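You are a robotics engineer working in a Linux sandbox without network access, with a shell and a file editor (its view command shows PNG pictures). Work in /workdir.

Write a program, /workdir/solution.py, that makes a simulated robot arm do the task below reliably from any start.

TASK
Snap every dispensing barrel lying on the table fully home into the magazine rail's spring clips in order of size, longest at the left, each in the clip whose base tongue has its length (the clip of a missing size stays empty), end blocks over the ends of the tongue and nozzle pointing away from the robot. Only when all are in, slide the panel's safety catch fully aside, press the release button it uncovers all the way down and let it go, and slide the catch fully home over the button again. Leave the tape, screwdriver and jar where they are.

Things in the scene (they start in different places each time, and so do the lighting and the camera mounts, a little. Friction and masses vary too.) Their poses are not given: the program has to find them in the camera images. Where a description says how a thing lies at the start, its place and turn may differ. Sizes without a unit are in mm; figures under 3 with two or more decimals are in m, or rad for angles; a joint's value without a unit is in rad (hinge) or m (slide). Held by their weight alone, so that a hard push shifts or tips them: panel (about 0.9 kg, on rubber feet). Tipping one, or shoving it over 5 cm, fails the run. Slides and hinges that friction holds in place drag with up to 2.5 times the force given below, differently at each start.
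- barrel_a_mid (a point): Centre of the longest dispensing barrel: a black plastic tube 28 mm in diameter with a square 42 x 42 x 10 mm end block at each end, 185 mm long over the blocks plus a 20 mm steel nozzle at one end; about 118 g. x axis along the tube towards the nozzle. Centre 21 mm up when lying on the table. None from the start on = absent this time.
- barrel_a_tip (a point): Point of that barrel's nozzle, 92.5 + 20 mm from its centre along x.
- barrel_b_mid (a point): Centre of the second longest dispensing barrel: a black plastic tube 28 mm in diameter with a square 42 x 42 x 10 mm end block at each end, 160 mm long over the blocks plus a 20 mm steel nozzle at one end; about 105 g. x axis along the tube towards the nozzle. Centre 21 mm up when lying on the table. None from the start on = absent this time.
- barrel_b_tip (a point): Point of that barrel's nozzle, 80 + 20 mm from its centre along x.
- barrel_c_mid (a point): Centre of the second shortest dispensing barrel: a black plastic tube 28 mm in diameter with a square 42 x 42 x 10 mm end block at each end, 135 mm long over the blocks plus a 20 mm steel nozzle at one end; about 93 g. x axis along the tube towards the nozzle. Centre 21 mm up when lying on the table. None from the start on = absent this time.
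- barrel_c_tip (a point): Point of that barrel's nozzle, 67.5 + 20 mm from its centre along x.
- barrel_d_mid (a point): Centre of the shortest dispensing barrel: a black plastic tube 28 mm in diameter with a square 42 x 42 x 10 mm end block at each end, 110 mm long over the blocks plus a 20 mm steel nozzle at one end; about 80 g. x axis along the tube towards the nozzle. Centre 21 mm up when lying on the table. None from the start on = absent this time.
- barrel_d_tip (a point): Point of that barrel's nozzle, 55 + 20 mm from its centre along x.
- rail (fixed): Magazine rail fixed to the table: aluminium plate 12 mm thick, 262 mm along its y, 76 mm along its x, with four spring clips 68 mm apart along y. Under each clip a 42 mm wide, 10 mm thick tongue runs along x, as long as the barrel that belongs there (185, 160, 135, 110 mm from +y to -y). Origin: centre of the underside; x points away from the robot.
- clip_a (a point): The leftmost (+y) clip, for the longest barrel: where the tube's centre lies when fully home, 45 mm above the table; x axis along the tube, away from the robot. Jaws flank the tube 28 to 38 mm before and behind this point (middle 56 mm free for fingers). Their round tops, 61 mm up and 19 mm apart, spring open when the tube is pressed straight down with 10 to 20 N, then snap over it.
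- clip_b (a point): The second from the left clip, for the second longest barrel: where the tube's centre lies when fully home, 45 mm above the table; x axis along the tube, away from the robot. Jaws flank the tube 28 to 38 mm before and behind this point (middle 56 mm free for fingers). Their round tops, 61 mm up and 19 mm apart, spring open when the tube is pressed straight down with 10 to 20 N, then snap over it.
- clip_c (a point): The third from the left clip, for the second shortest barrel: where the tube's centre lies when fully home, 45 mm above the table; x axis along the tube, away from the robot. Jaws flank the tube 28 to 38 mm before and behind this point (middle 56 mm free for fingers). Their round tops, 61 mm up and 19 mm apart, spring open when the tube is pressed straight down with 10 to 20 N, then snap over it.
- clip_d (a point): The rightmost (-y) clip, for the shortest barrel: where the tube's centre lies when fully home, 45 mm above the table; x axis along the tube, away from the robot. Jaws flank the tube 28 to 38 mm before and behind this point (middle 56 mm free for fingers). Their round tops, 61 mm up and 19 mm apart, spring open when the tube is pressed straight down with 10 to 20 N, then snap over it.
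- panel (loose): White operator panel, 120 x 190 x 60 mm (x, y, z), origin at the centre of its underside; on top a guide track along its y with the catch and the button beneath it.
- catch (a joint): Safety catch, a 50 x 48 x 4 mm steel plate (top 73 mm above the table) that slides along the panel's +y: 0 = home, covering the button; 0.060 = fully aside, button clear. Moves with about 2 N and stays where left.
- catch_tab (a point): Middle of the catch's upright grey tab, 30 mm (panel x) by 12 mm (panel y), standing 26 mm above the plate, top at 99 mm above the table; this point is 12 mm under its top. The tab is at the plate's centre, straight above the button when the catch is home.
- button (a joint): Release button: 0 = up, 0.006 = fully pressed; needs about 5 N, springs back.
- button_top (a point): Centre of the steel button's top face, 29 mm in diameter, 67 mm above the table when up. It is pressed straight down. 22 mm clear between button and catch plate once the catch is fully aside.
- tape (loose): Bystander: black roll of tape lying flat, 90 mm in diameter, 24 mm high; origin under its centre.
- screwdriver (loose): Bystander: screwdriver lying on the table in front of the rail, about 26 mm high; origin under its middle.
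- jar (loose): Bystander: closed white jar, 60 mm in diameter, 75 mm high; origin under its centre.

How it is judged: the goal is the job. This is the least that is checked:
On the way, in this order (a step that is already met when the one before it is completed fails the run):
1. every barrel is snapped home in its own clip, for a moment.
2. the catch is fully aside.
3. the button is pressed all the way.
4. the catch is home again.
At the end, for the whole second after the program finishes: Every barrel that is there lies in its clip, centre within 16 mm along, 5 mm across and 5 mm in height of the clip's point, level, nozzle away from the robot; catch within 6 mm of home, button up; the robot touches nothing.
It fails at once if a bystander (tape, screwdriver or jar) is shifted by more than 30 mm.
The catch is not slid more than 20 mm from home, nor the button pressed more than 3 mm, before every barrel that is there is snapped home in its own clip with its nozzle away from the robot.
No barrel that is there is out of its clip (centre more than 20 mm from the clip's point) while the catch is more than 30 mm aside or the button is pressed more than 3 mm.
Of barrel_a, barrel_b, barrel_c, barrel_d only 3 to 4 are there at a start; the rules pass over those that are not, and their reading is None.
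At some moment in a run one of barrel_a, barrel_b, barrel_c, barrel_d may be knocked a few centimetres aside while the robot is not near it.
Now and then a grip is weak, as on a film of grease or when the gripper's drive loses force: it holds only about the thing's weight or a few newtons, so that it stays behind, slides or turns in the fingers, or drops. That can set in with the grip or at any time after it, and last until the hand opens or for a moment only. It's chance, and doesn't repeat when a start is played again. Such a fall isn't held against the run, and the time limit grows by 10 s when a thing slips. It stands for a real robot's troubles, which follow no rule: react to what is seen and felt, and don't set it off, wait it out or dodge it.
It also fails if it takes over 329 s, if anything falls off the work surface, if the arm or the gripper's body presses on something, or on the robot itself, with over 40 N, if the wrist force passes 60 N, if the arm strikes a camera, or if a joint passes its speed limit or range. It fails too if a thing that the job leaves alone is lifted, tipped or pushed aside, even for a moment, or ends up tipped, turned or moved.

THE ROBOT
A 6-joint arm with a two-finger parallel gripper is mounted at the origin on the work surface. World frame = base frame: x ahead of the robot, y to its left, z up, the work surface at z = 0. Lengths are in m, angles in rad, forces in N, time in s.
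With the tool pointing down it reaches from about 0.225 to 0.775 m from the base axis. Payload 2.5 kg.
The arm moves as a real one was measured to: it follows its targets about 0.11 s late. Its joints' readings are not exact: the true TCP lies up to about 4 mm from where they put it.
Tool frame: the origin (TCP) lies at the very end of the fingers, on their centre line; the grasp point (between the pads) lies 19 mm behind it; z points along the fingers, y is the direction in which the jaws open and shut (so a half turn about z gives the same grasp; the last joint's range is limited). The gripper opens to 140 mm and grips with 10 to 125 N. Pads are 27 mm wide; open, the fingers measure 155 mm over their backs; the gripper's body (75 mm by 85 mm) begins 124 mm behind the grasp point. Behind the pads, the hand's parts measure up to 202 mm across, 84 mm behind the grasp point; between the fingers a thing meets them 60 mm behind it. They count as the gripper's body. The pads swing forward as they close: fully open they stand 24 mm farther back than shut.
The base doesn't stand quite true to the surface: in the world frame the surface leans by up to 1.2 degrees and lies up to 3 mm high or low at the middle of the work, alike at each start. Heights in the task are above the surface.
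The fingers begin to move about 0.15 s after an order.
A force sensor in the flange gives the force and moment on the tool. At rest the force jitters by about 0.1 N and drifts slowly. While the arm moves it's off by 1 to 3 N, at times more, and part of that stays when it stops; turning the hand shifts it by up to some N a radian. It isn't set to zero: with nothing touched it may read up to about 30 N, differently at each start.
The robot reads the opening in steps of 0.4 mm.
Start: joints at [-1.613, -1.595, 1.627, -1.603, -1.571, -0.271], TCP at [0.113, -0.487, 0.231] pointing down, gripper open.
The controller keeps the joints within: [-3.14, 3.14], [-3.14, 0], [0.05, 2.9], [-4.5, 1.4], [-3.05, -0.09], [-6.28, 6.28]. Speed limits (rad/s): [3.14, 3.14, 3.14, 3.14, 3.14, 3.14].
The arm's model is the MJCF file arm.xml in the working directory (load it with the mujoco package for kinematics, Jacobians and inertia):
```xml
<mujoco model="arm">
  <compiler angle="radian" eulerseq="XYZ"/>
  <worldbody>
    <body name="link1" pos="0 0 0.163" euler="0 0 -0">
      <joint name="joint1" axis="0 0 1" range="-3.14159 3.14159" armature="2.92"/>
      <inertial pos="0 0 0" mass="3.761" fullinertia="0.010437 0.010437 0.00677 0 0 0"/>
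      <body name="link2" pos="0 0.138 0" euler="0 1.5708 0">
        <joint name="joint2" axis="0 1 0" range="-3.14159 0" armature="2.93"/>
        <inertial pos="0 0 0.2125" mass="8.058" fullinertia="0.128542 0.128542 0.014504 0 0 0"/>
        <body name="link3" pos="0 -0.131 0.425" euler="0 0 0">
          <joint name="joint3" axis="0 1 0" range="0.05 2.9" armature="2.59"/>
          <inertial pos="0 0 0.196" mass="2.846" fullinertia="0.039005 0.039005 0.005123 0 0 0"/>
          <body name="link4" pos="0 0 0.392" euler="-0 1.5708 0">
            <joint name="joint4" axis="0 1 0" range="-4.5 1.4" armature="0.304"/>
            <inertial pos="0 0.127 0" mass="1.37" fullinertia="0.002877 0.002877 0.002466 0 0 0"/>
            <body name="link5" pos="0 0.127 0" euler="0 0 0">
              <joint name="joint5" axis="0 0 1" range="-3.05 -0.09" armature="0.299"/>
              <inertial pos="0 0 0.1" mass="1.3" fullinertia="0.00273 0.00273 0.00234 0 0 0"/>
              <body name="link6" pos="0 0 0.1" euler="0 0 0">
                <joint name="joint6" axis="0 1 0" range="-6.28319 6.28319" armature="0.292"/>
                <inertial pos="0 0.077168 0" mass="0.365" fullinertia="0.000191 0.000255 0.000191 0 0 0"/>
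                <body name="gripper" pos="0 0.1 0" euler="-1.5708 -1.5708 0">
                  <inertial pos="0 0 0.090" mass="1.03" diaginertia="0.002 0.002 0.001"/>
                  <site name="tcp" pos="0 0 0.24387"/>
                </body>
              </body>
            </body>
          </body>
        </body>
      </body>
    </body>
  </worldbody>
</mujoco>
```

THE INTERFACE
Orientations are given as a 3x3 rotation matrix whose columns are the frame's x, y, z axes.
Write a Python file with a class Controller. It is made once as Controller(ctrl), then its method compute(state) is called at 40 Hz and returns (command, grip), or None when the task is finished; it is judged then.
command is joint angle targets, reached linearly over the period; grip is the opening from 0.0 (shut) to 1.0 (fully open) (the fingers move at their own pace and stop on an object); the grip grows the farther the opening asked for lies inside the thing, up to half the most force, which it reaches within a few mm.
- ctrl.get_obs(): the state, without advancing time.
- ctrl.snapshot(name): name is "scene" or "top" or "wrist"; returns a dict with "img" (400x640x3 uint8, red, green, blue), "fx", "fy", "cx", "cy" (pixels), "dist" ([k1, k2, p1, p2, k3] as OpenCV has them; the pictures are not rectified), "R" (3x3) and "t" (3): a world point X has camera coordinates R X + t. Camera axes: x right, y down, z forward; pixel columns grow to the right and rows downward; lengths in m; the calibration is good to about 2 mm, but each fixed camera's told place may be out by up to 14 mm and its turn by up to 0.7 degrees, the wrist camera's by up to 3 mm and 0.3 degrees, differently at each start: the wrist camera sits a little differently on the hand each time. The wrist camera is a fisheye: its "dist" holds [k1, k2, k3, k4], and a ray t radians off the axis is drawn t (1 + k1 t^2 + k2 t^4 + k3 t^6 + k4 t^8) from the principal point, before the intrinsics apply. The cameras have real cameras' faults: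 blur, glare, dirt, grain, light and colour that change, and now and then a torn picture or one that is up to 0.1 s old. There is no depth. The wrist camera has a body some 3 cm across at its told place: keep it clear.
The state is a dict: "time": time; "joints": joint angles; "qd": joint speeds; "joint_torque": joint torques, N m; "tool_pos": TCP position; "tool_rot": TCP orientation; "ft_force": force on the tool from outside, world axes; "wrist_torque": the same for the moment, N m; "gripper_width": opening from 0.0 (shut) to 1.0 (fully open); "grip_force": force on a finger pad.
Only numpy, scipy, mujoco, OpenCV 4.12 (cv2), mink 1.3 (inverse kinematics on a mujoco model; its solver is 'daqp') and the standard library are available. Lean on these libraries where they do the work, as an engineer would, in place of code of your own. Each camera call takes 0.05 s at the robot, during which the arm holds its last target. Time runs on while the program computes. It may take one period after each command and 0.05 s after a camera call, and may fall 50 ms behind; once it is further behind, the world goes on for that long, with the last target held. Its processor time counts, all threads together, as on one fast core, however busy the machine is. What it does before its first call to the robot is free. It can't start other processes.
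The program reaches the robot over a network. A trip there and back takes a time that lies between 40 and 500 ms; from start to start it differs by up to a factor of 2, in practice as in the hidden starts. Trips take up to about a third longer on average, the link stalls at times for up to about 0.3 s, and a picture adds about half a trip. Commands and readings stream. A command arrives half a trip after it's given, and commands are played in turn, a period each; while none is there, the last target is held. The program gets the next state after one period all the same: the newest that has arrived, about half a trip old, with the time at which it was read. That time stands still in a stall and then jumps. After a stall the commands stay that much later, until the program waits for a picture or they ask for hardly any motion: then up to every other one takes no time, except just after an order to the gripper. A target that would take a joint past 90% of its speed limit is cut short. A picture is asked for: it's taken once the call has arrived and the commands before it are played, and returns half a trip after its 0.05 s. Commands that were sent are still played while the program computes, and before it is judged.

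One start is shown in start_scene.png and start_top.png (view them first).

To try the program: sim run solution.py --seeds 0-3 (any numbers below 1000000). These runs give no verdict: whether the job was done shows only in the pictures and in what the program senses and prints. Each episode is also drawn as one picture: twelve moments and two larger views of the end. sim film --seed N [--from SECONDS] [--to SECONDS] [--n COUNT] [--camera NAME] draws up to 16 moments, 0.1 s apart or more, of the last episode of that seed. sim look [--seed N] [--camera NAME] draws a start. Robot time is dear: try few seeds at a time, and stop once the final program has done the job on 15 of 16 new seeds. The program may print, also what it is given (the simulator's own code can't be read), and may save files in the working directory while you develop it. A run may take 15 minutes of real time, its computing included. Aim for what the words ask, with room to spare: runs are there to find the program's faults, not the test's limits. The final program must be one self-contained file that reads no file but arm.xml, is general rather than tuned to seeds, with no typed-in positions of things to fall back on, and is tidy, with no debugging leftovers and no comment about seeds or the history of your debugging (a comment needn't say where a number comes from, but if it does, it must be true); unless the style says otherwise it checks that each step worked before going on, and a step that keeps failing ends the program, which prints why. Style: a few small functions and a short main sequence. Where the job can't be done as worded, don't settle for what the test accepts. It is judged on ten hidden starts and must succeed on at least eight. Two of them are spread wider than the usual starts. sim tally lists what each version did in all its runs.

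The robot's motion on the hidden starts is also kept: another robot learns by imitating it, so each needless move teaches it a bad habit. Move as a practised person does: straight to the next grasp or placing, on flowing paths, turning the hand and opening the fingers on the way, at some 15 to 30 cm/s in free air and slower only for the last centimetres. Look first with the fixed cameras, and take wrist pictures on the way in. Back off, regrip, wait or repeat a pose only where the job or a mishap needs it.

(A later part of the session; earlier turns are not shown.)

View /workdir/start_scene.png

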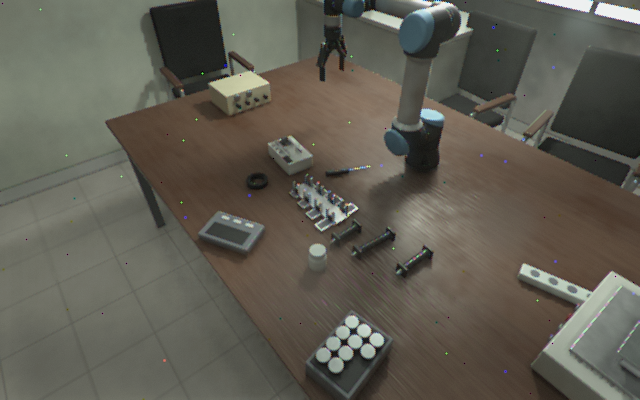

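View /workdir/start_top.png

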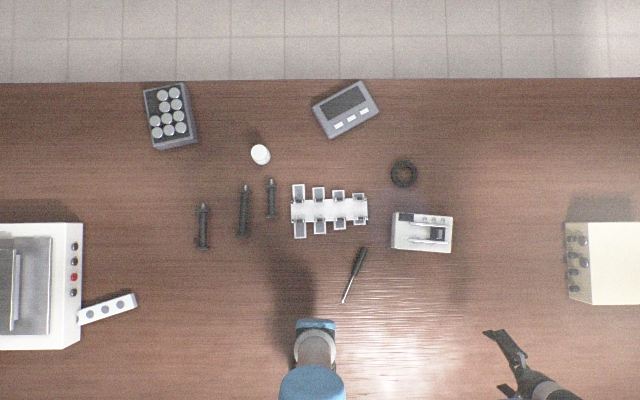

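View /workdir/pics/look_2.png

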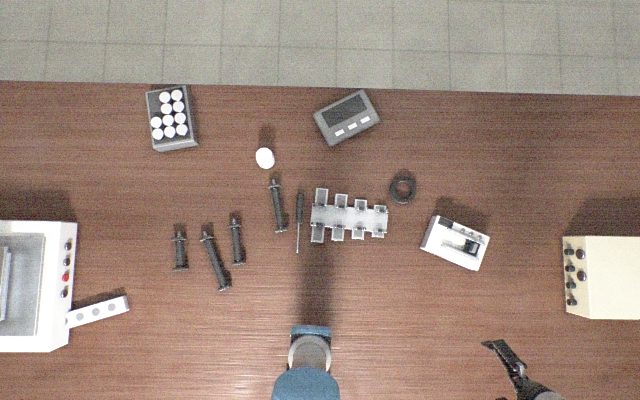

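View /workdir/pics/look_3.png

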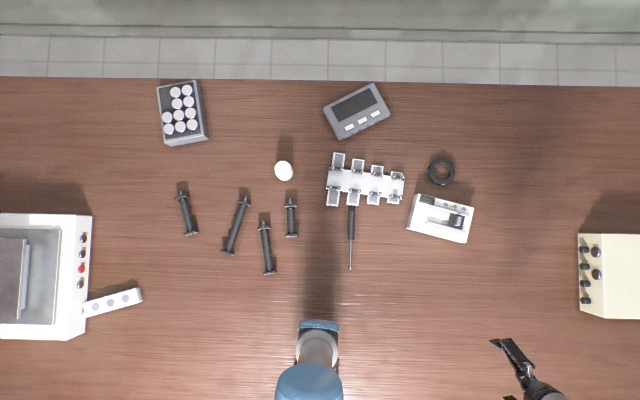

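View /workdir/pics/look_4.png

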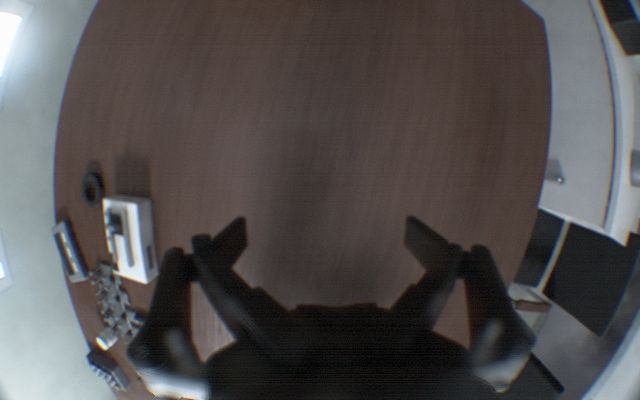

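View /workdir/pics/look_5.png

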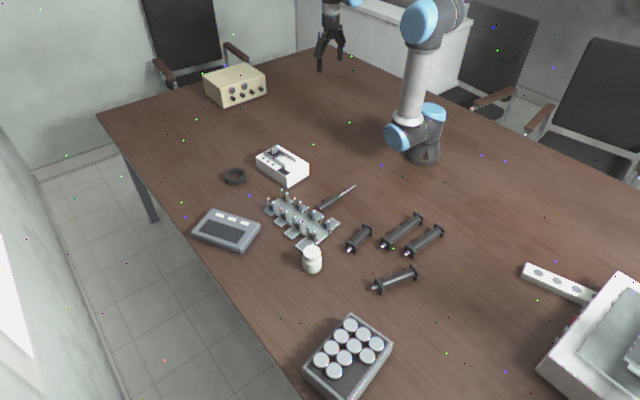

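```bash
cd /workdir; mkdir -p data; cat > probe0.py <<'E'
import numpy as np, pickle, time, os
class Controller:
    def __init__(s, ctrl):
        s.c=ctrl; s.n=0
    def compute(s, st):
        out={'st':st}
        np.set_printoptions(precision=4,suppress=True)
        print(st)
        for n in ('top','scene','wrist','top'):
            p=s.c.snapshot(n); out.setdefault(n,[]).append(p)
            print(n,{k:v for k,v in p.items() if k!='img'}, 'pos',-np.array(p['R']).T@p['t'], s.c.get_obs()['time'])
        pickle.dump(out,open('data/start_%d.pkl'%len(os.listdir('data')),'wb'))
        return None
E
sim run probe0.py --seeds 0; ls data pics
python - <<'E'
import mujoco,numpy as np
m=mujoco.MjModel.from_xml_path('arm.xml');d=mujoco.MjData(m);d.qpos[:]=[-1.613, -1.595, 1.627, -1.603, -1.571, -0.271];mujoco.mj_forward(m,d);print(d.site_xpos,d.site_xmat.reshape(3,3))
E
```

```text
seed 0: ran (1.9 s)
  peaks (forces smoothed over 0.04 s; joint_speed as a share of its limit): {'wrist_N': 0.04, 'joint_speed': 0.0}
  printed:
    {'time': 0.0, 'joints': array([-1.6133, -1.5945,  1.6272, -1.6035, -1.5708, -0.2713]), 'qd': array([ 0.0022, -0.0011, -0.0026, -0.0015, -0.0028, -0.    ]), 'joint_torque': array([ -0.4312, -22.1431, -23.7335,  -2.6928,  -0.0335,   0.0115]), 'tool_pos': array([ 0.1134, -0.487 ,  0.2312]), 'tool_rot': array([[ 0.2268, -0.9739, -0.    ],
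           [-0.9739, -0.2268, -0.    ],
           [ 0.    ,  0.    , -1.    ]]), 'ft_force': array([  8.3421,  15.8334, -26.5082]), 'wrist_torque': array([ 0.5597, -0.0291,  0.1595]), 'grip_force': 0.0, 'gripper_width': 1.0004857142857142}
    top {'fx': 361.7583333333334, 'fy': 361.30833333333334, 'cx': 316.23333333333335, 'cy': 201.14999999999998, 'dist': array([-0.0552,  0.0623, -0.0002,  0.0015, -0.0211]), 'R': array([[-0.013 , -0.9999, -0.0046],
           [-0.9938,  0.0134, -0.1108],
           [ 0.1109,  0.0031, -0.9938]]), 't': array([-0.0126,  0.5905,  1.1593])} pos [ 0.4582 -0.0242  1.2175] 0.1167
    scene {'fx': 384.49444444444447, 'fy': 384.49444444444447, 'cx': 319.5, 'cy': 199.5, 'dist': array([-0.,  0.,  0.,  0.,  0.]), 'R': array([[-0.789 ,  0.6144,  0.0051],
           [ 0.4252,  0.552 , -0.7173],
           [-0.4435, -0.5638, -0.6968]]), 't': array([ 0.4411, -0.1829,  1.6923])} pos [1.1763 0.784  1.0457] 0.2667
    wrist {'fx': 247.42800000000003, 'fy': 247.496, 'cx': 318.264, 'cy': 201.052, 'dist': array([-0.0237,  0.0026, -0.002 ,  0.0001]), 'R': array([[-0.9741, -0.2263, -0.0001],
           [-0.2218,  0.9546,  0.199 ],
           [-0.0449,  0.1939, -0.98  ]]), 't': array([0.0106, 0.4642, 0.5588])} pos [ 0.1383 -0.5491  0.4552] 0.4167
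    top {'fx': 361.7583333333334, 'fy': 361.30833333333334, 'cx': 316.23333333333335, 'cy': 201.14999999999998, 'dist': array([-0.0552,  0.0623, -0.0002,  0.0015, -0.0211]), 'R': array([[-0.013 , -0.9999, -0.0046],
           [-0.9938,  0.0134, -0.1108],
           [ 0.1109,  0.0031, -0.9938]]), 't': array([-0.0126,  0.5905,  1.1593])} pos [ 0.4582 -0.0242  1.2175] 0.5667
1 run
data:
start_0.pkl

pics:
look_1.png
look_2.png
look_3.png
look_4.png
look_5.png
[[ 0.1134913  -0.48680482  0.23148191]] [[ 2.26808955e-01 -9.73939244e-01 -2.15352575e-04]
 [-9.73939259e-01 -2.26808917e-01 -1.88391882e-04]
 [ 1.34638363e-04  2.52469293e-04 -9.99999959e-01]]
```

```bash
cd /workdir; cat > probe1.py <<'E'
import numpy as np, pickle, time, os, mujoco, mink
from scipy.spatial.transform import Rotation as Ro
def down(yaw):
    c,s=np.cos(yaw),np.sin(yaw); return np.array([[c,s,0],[s,-c,0],[0,0,-1.]])
class Controller:
    def __init__(s, ctrl):
        s.c=ctrl; s.m=mujoco.MjModel.from_xml_path('arm.xml'); s.cfg=mink.Configuration(s.m)
        s.task=mink.FrameTask('tcp','site',1,1); s.g=None; s.out=[]; s.log=[]; s.grip=1.
    def ik(s,p,yaw):
        s.task.set_target(mink.SE3.from_rotation_and_translation(mink.SO3.from_matrix(down(yaw)),p))
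        for _ in range(3): s.cfg.integrate_inplace(mink.solve_ik(s.cfg,[s.task],1.,'daqp',1e-9,limits=[]),1.)
        return s.cfg.q.copy()
    def move(s,p,yaw,v=.25):
        p=np.array(p,float);T=max(np.linalg.norm(p-s.p)/v*1.5,abs(yaw-s.yaw)*1.2,.4);n=int(T*40);p0,y0=s.p,s.yaw
        for i in range(1,n+1):
            u=i/n;u=u*u*(3-2*u);s.p=p0+(p-p0)*u;s.yaw=y0+(yaw-y0)*u
            yield s.ik(s.p,s.yaw),s.grip
    def wait(s,T):
        for i in range(int(T*40)): yield s.ik(s.p,s.yaw),s.grip
    def snap(s,n):
        p=s.c.snapshot(n);p['st']=s.c.get_obs();p['name']=n;s.out.append(p)
    def main(s):
        s.cfg.update(s.st['joints']);s.p=s.st['tool_pos'].copy();R=s.st['tool_rot'];s.yaw=np.arctan2(R[1,0],R[0,0])
        for n in('top','scene','wrist'):s.snap(n)
        for p,yaw,g in [((.42,-.33,.2),0,1),((.44,-.33,.125),0,0),((.44,-.26,.125),0,0),((.5,-.05,.2),0,.5),((.5,-.05,.1),0,.5),((.5,.04,.1),0,.2),((.5,.23,.18),0,.5),((.5,.23,.09),0,.5),((.45,.36,.09),0,.5)]:
            s.grip=g
            yield from s.move(p,yaw); yield from s.wait(.4); s.snap('wrist')
        for n in('top','scene'):s.snap(n)
        pickle.dump((s.out,s.log),open('data/fly_%d.pkl'%len(os.listdir('data')),'wb'))
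    def compute(s, st):
        s.st=st
        if s.g is None: s.g=s.main()
        r=next(s.g,None); s.log.append((st,s.p.copy(),s.grip)); return r
E
sim run probe1.py --seeds 0-1; ls data pics
```

```text
seed 0: ran (15.07 s, 0.07 s of it while the program computed)
  peaks (forces smoothed over 0.04 s; joint_speed as a share of its limit): {'wrist_N': 2.05, 'joint_speed': 0.2}
seed 1: ran (14.53 s)
  peaks (forces smoothed over 0.04 s; joint_speed as a share of its limit): {'wrist_N': 2.05, 'joint_speed': 0.2}
seed 0 drawn, picture: /workdir/pics/film_3_0.png
seed 1 drawn, picture: /workdir/pics/film_3_1.png
2 run
data:
fly_1.pkl
fly_2.pkl
start_0.pkl

pics:
film_3_0.png
film_3_1.png
look_1.png
look_2.png
look_3.png
look_4.png
look_5.png
```

```bash
cd /workdir; cat > mont.py <<'E'
import pickle,cv2,numpy as np,sys
def mont(ims,fn,cols=3):
    ims=list(ims)
    while len(ims)%cols: ims.append(ims[0]*0)
    cv2.imwrite(fn,np.vstack([np.hstack(ims[i:i+cols]) for i in range(0,len(ims),cols)])[...,::-1])
if __name__=='__main__':
    o,_=pickle.load(open(sys.argv[1],'rb'))
    mont([p['img'] for p in o[3:12]],sys.argv[2])
E
python mont.py data/fly_1.pkl a.png; python mont.py data/fly_2.pkl b.png
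```

View /workdir/a.png

View /workdir/b.png

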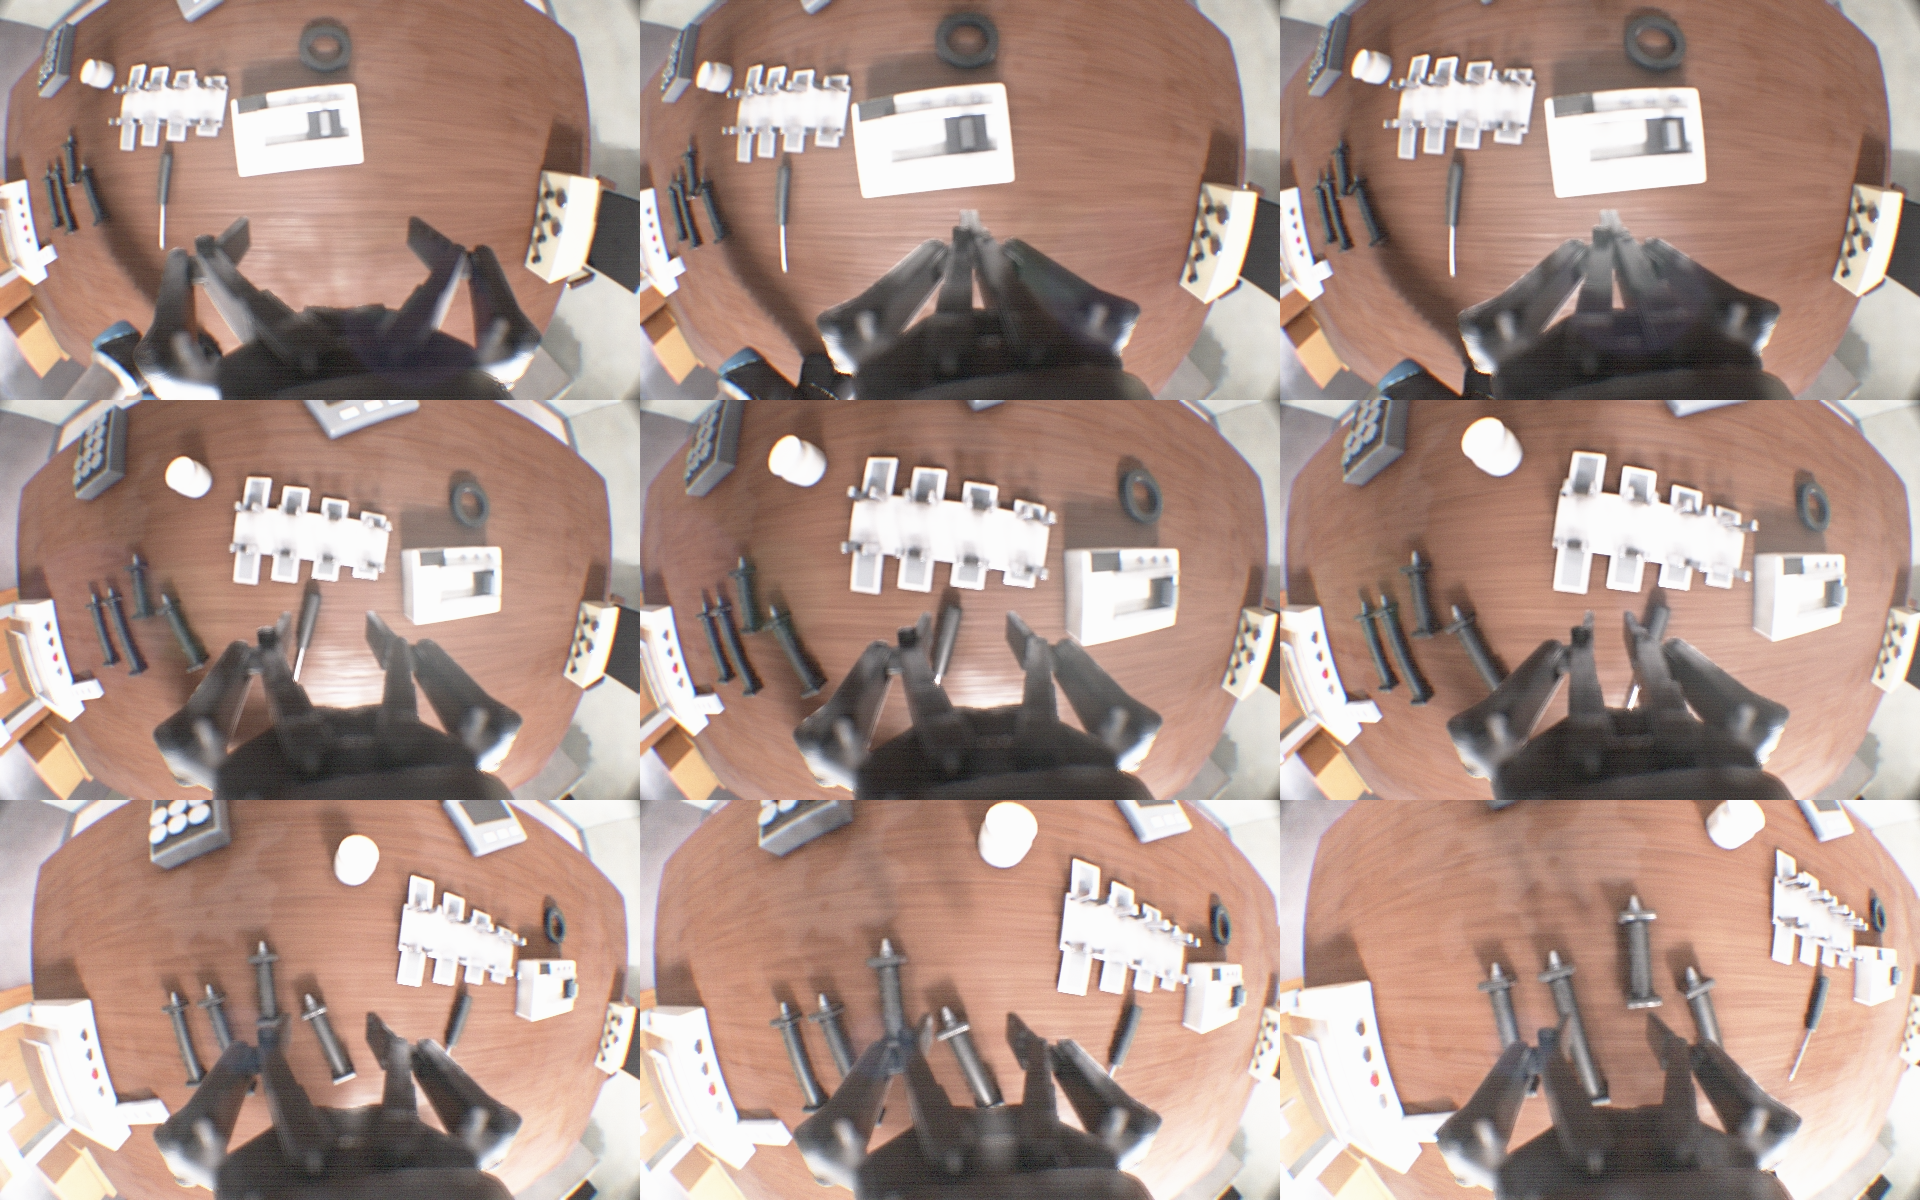

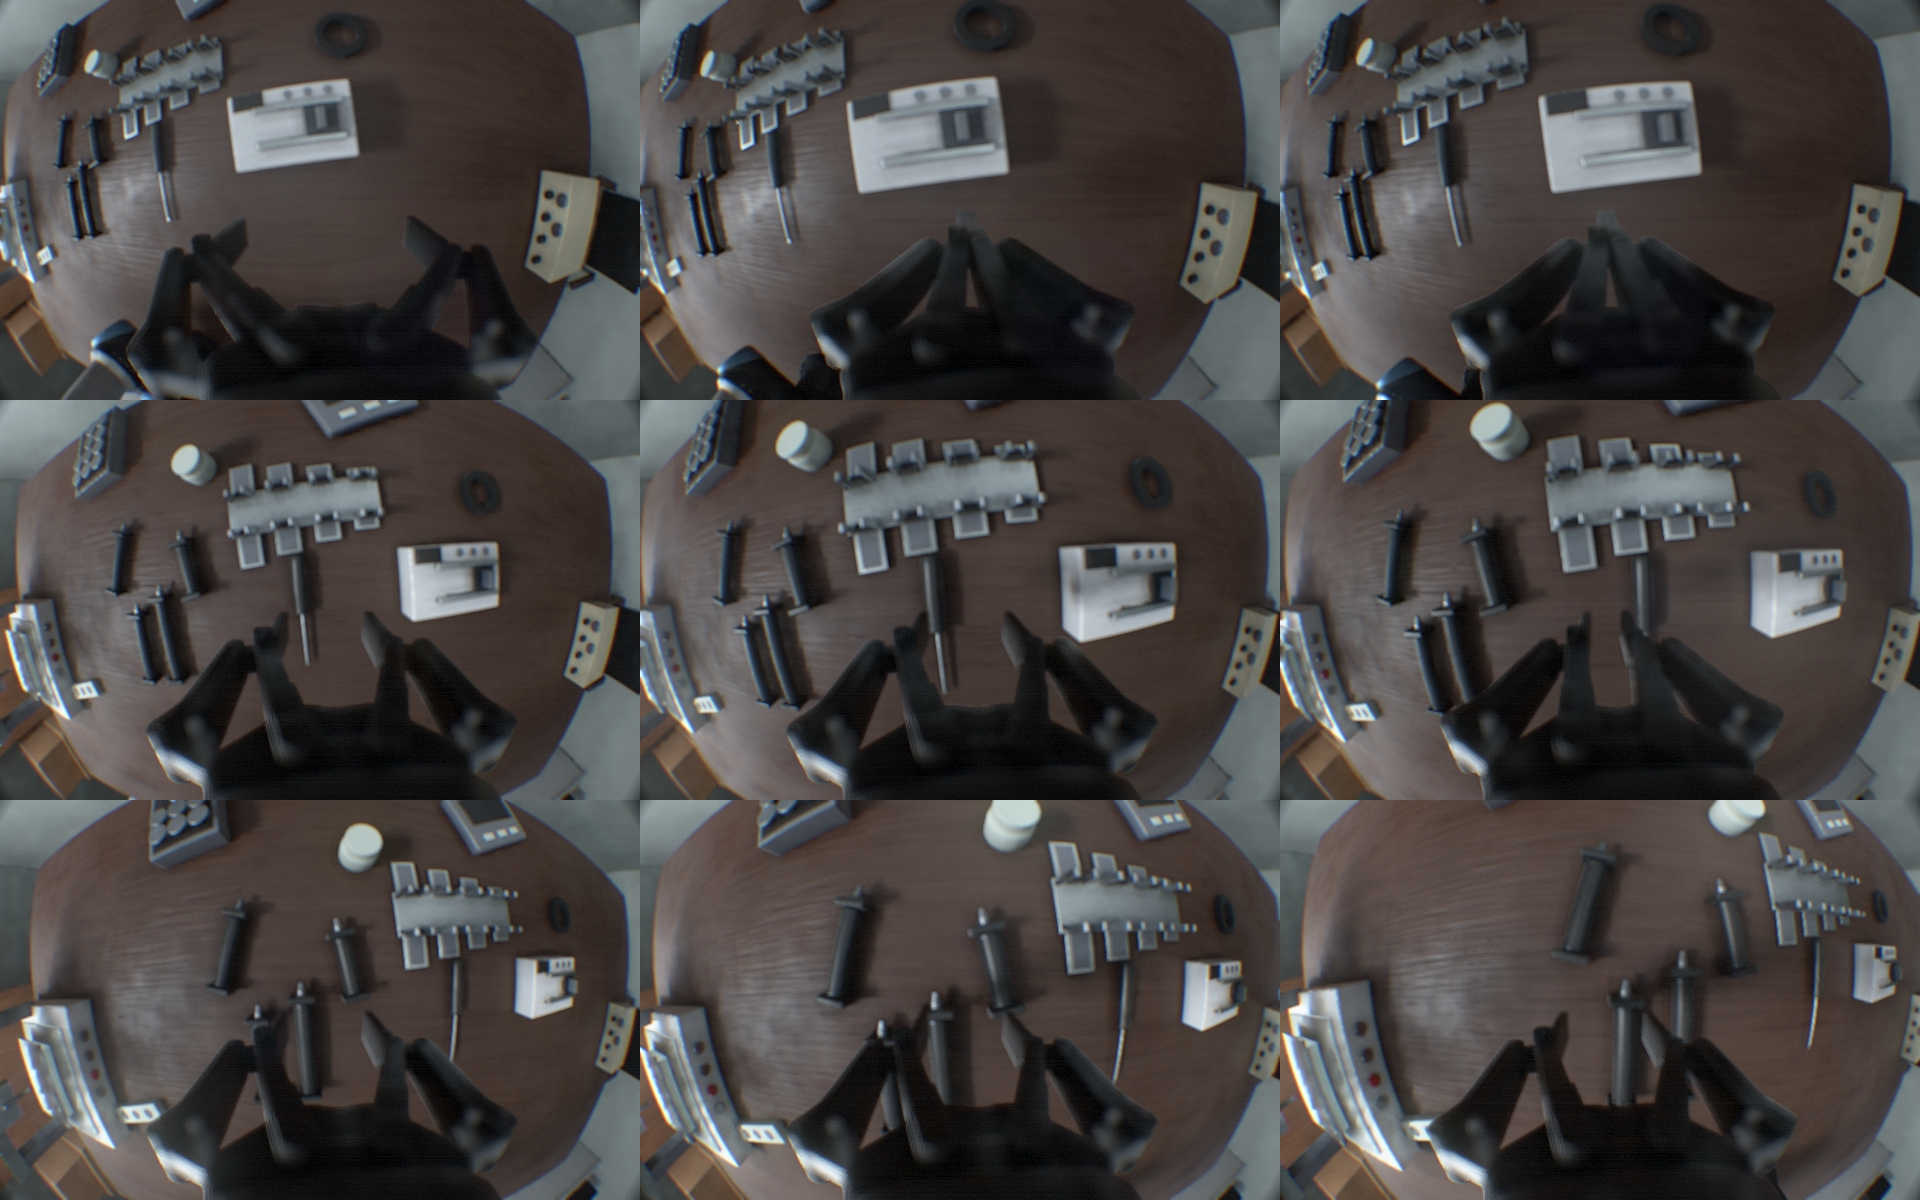

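```bash
cd /workdir; for s in $(seq 10 33); do sim look --seed $s --camera top; done >/dev/null; python - <<'E'
import cv2
from mont import mont
ims=[cv2.imread(f'pics/look_{i}.png')[60:340,100:540,::-1] for i in range(6,30)]
mont(ims,'a.png',4)
E
```

View /workdir/a.png

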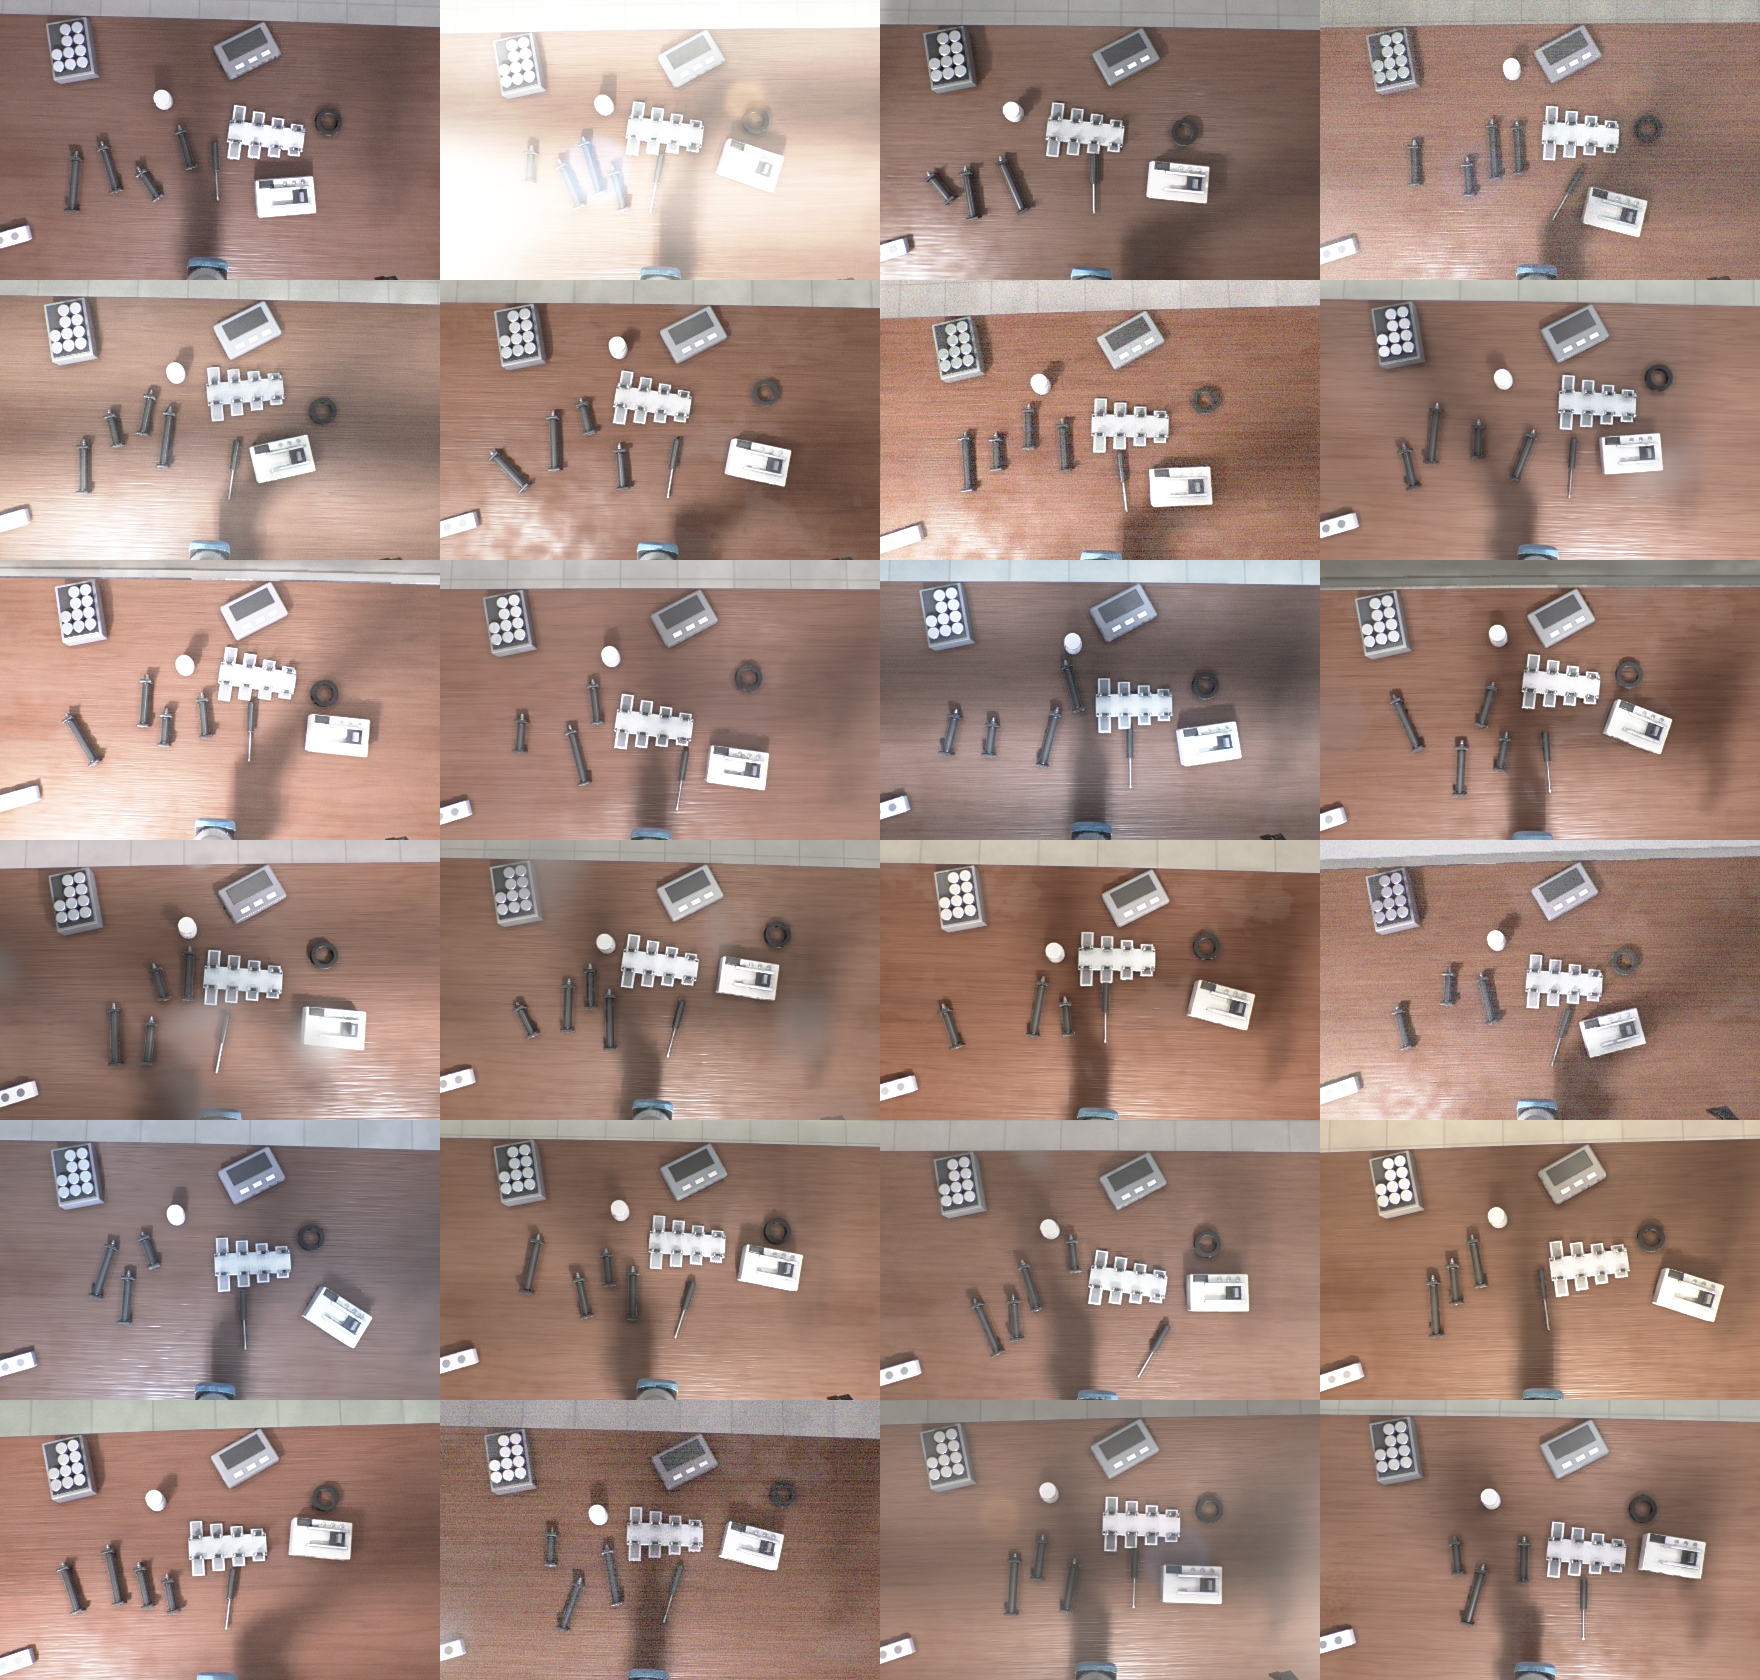

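```bash
cd /workdir; cat > feat.py <<'E'
import pickle,cv2,numpy as np
from mont import mont
ims=[]
def f(im):
    x=cv2.GaussianBlur(im.astype(np.float32),(0,0),1)
    L=np.log(x+8); c=L[...,0]-.5*(L[...,1]+L[...,2])
    g=lambda a,lo,hi:np.repeat(np.clip((a-lo)/(hi-lo)*255,0,255).astype(np.uint8)[...,None],3,2)
    return [im,g(c,-.15,.5),g(L[...,0],2.8,5.6)]
for fn,i in(('data/fly_1.pkl',11),('data/fly_2.pkl',11),('data/fly_2.pkl',7),('data/fly_2.pkl',1)):
    ims+=f(pickle.load(open(fn,'rb'))[0][i]['img'])
mont(ims,'a.png')
o=pickle.load(open('data/fly_2.pkl','rb'))[0];o1=pickle.load(open('data/fly_1.pkl','rb'))[0]
z=lambda im,x,y,g=1:np.clip(cv2.resize(im[y:y+150,x:x+240],None,fx=4,fy=4,interpolation=cv2.INTER_CUBIC)*float(g),0,255).astype(np.uint8)
mont([z(o[4]['img'],180,60,1.4),z(o1[4]['img'],180,60),z(o[8]['img'],250,30,1.6),z(o1[8]['img'],250,45),z(o[11]['img'],250,30,2.5),z(o1[11]['img'],200,80)],'b.png',2)
E
python feat.py
```

View /workdir/a.png

View /workdir/b.png

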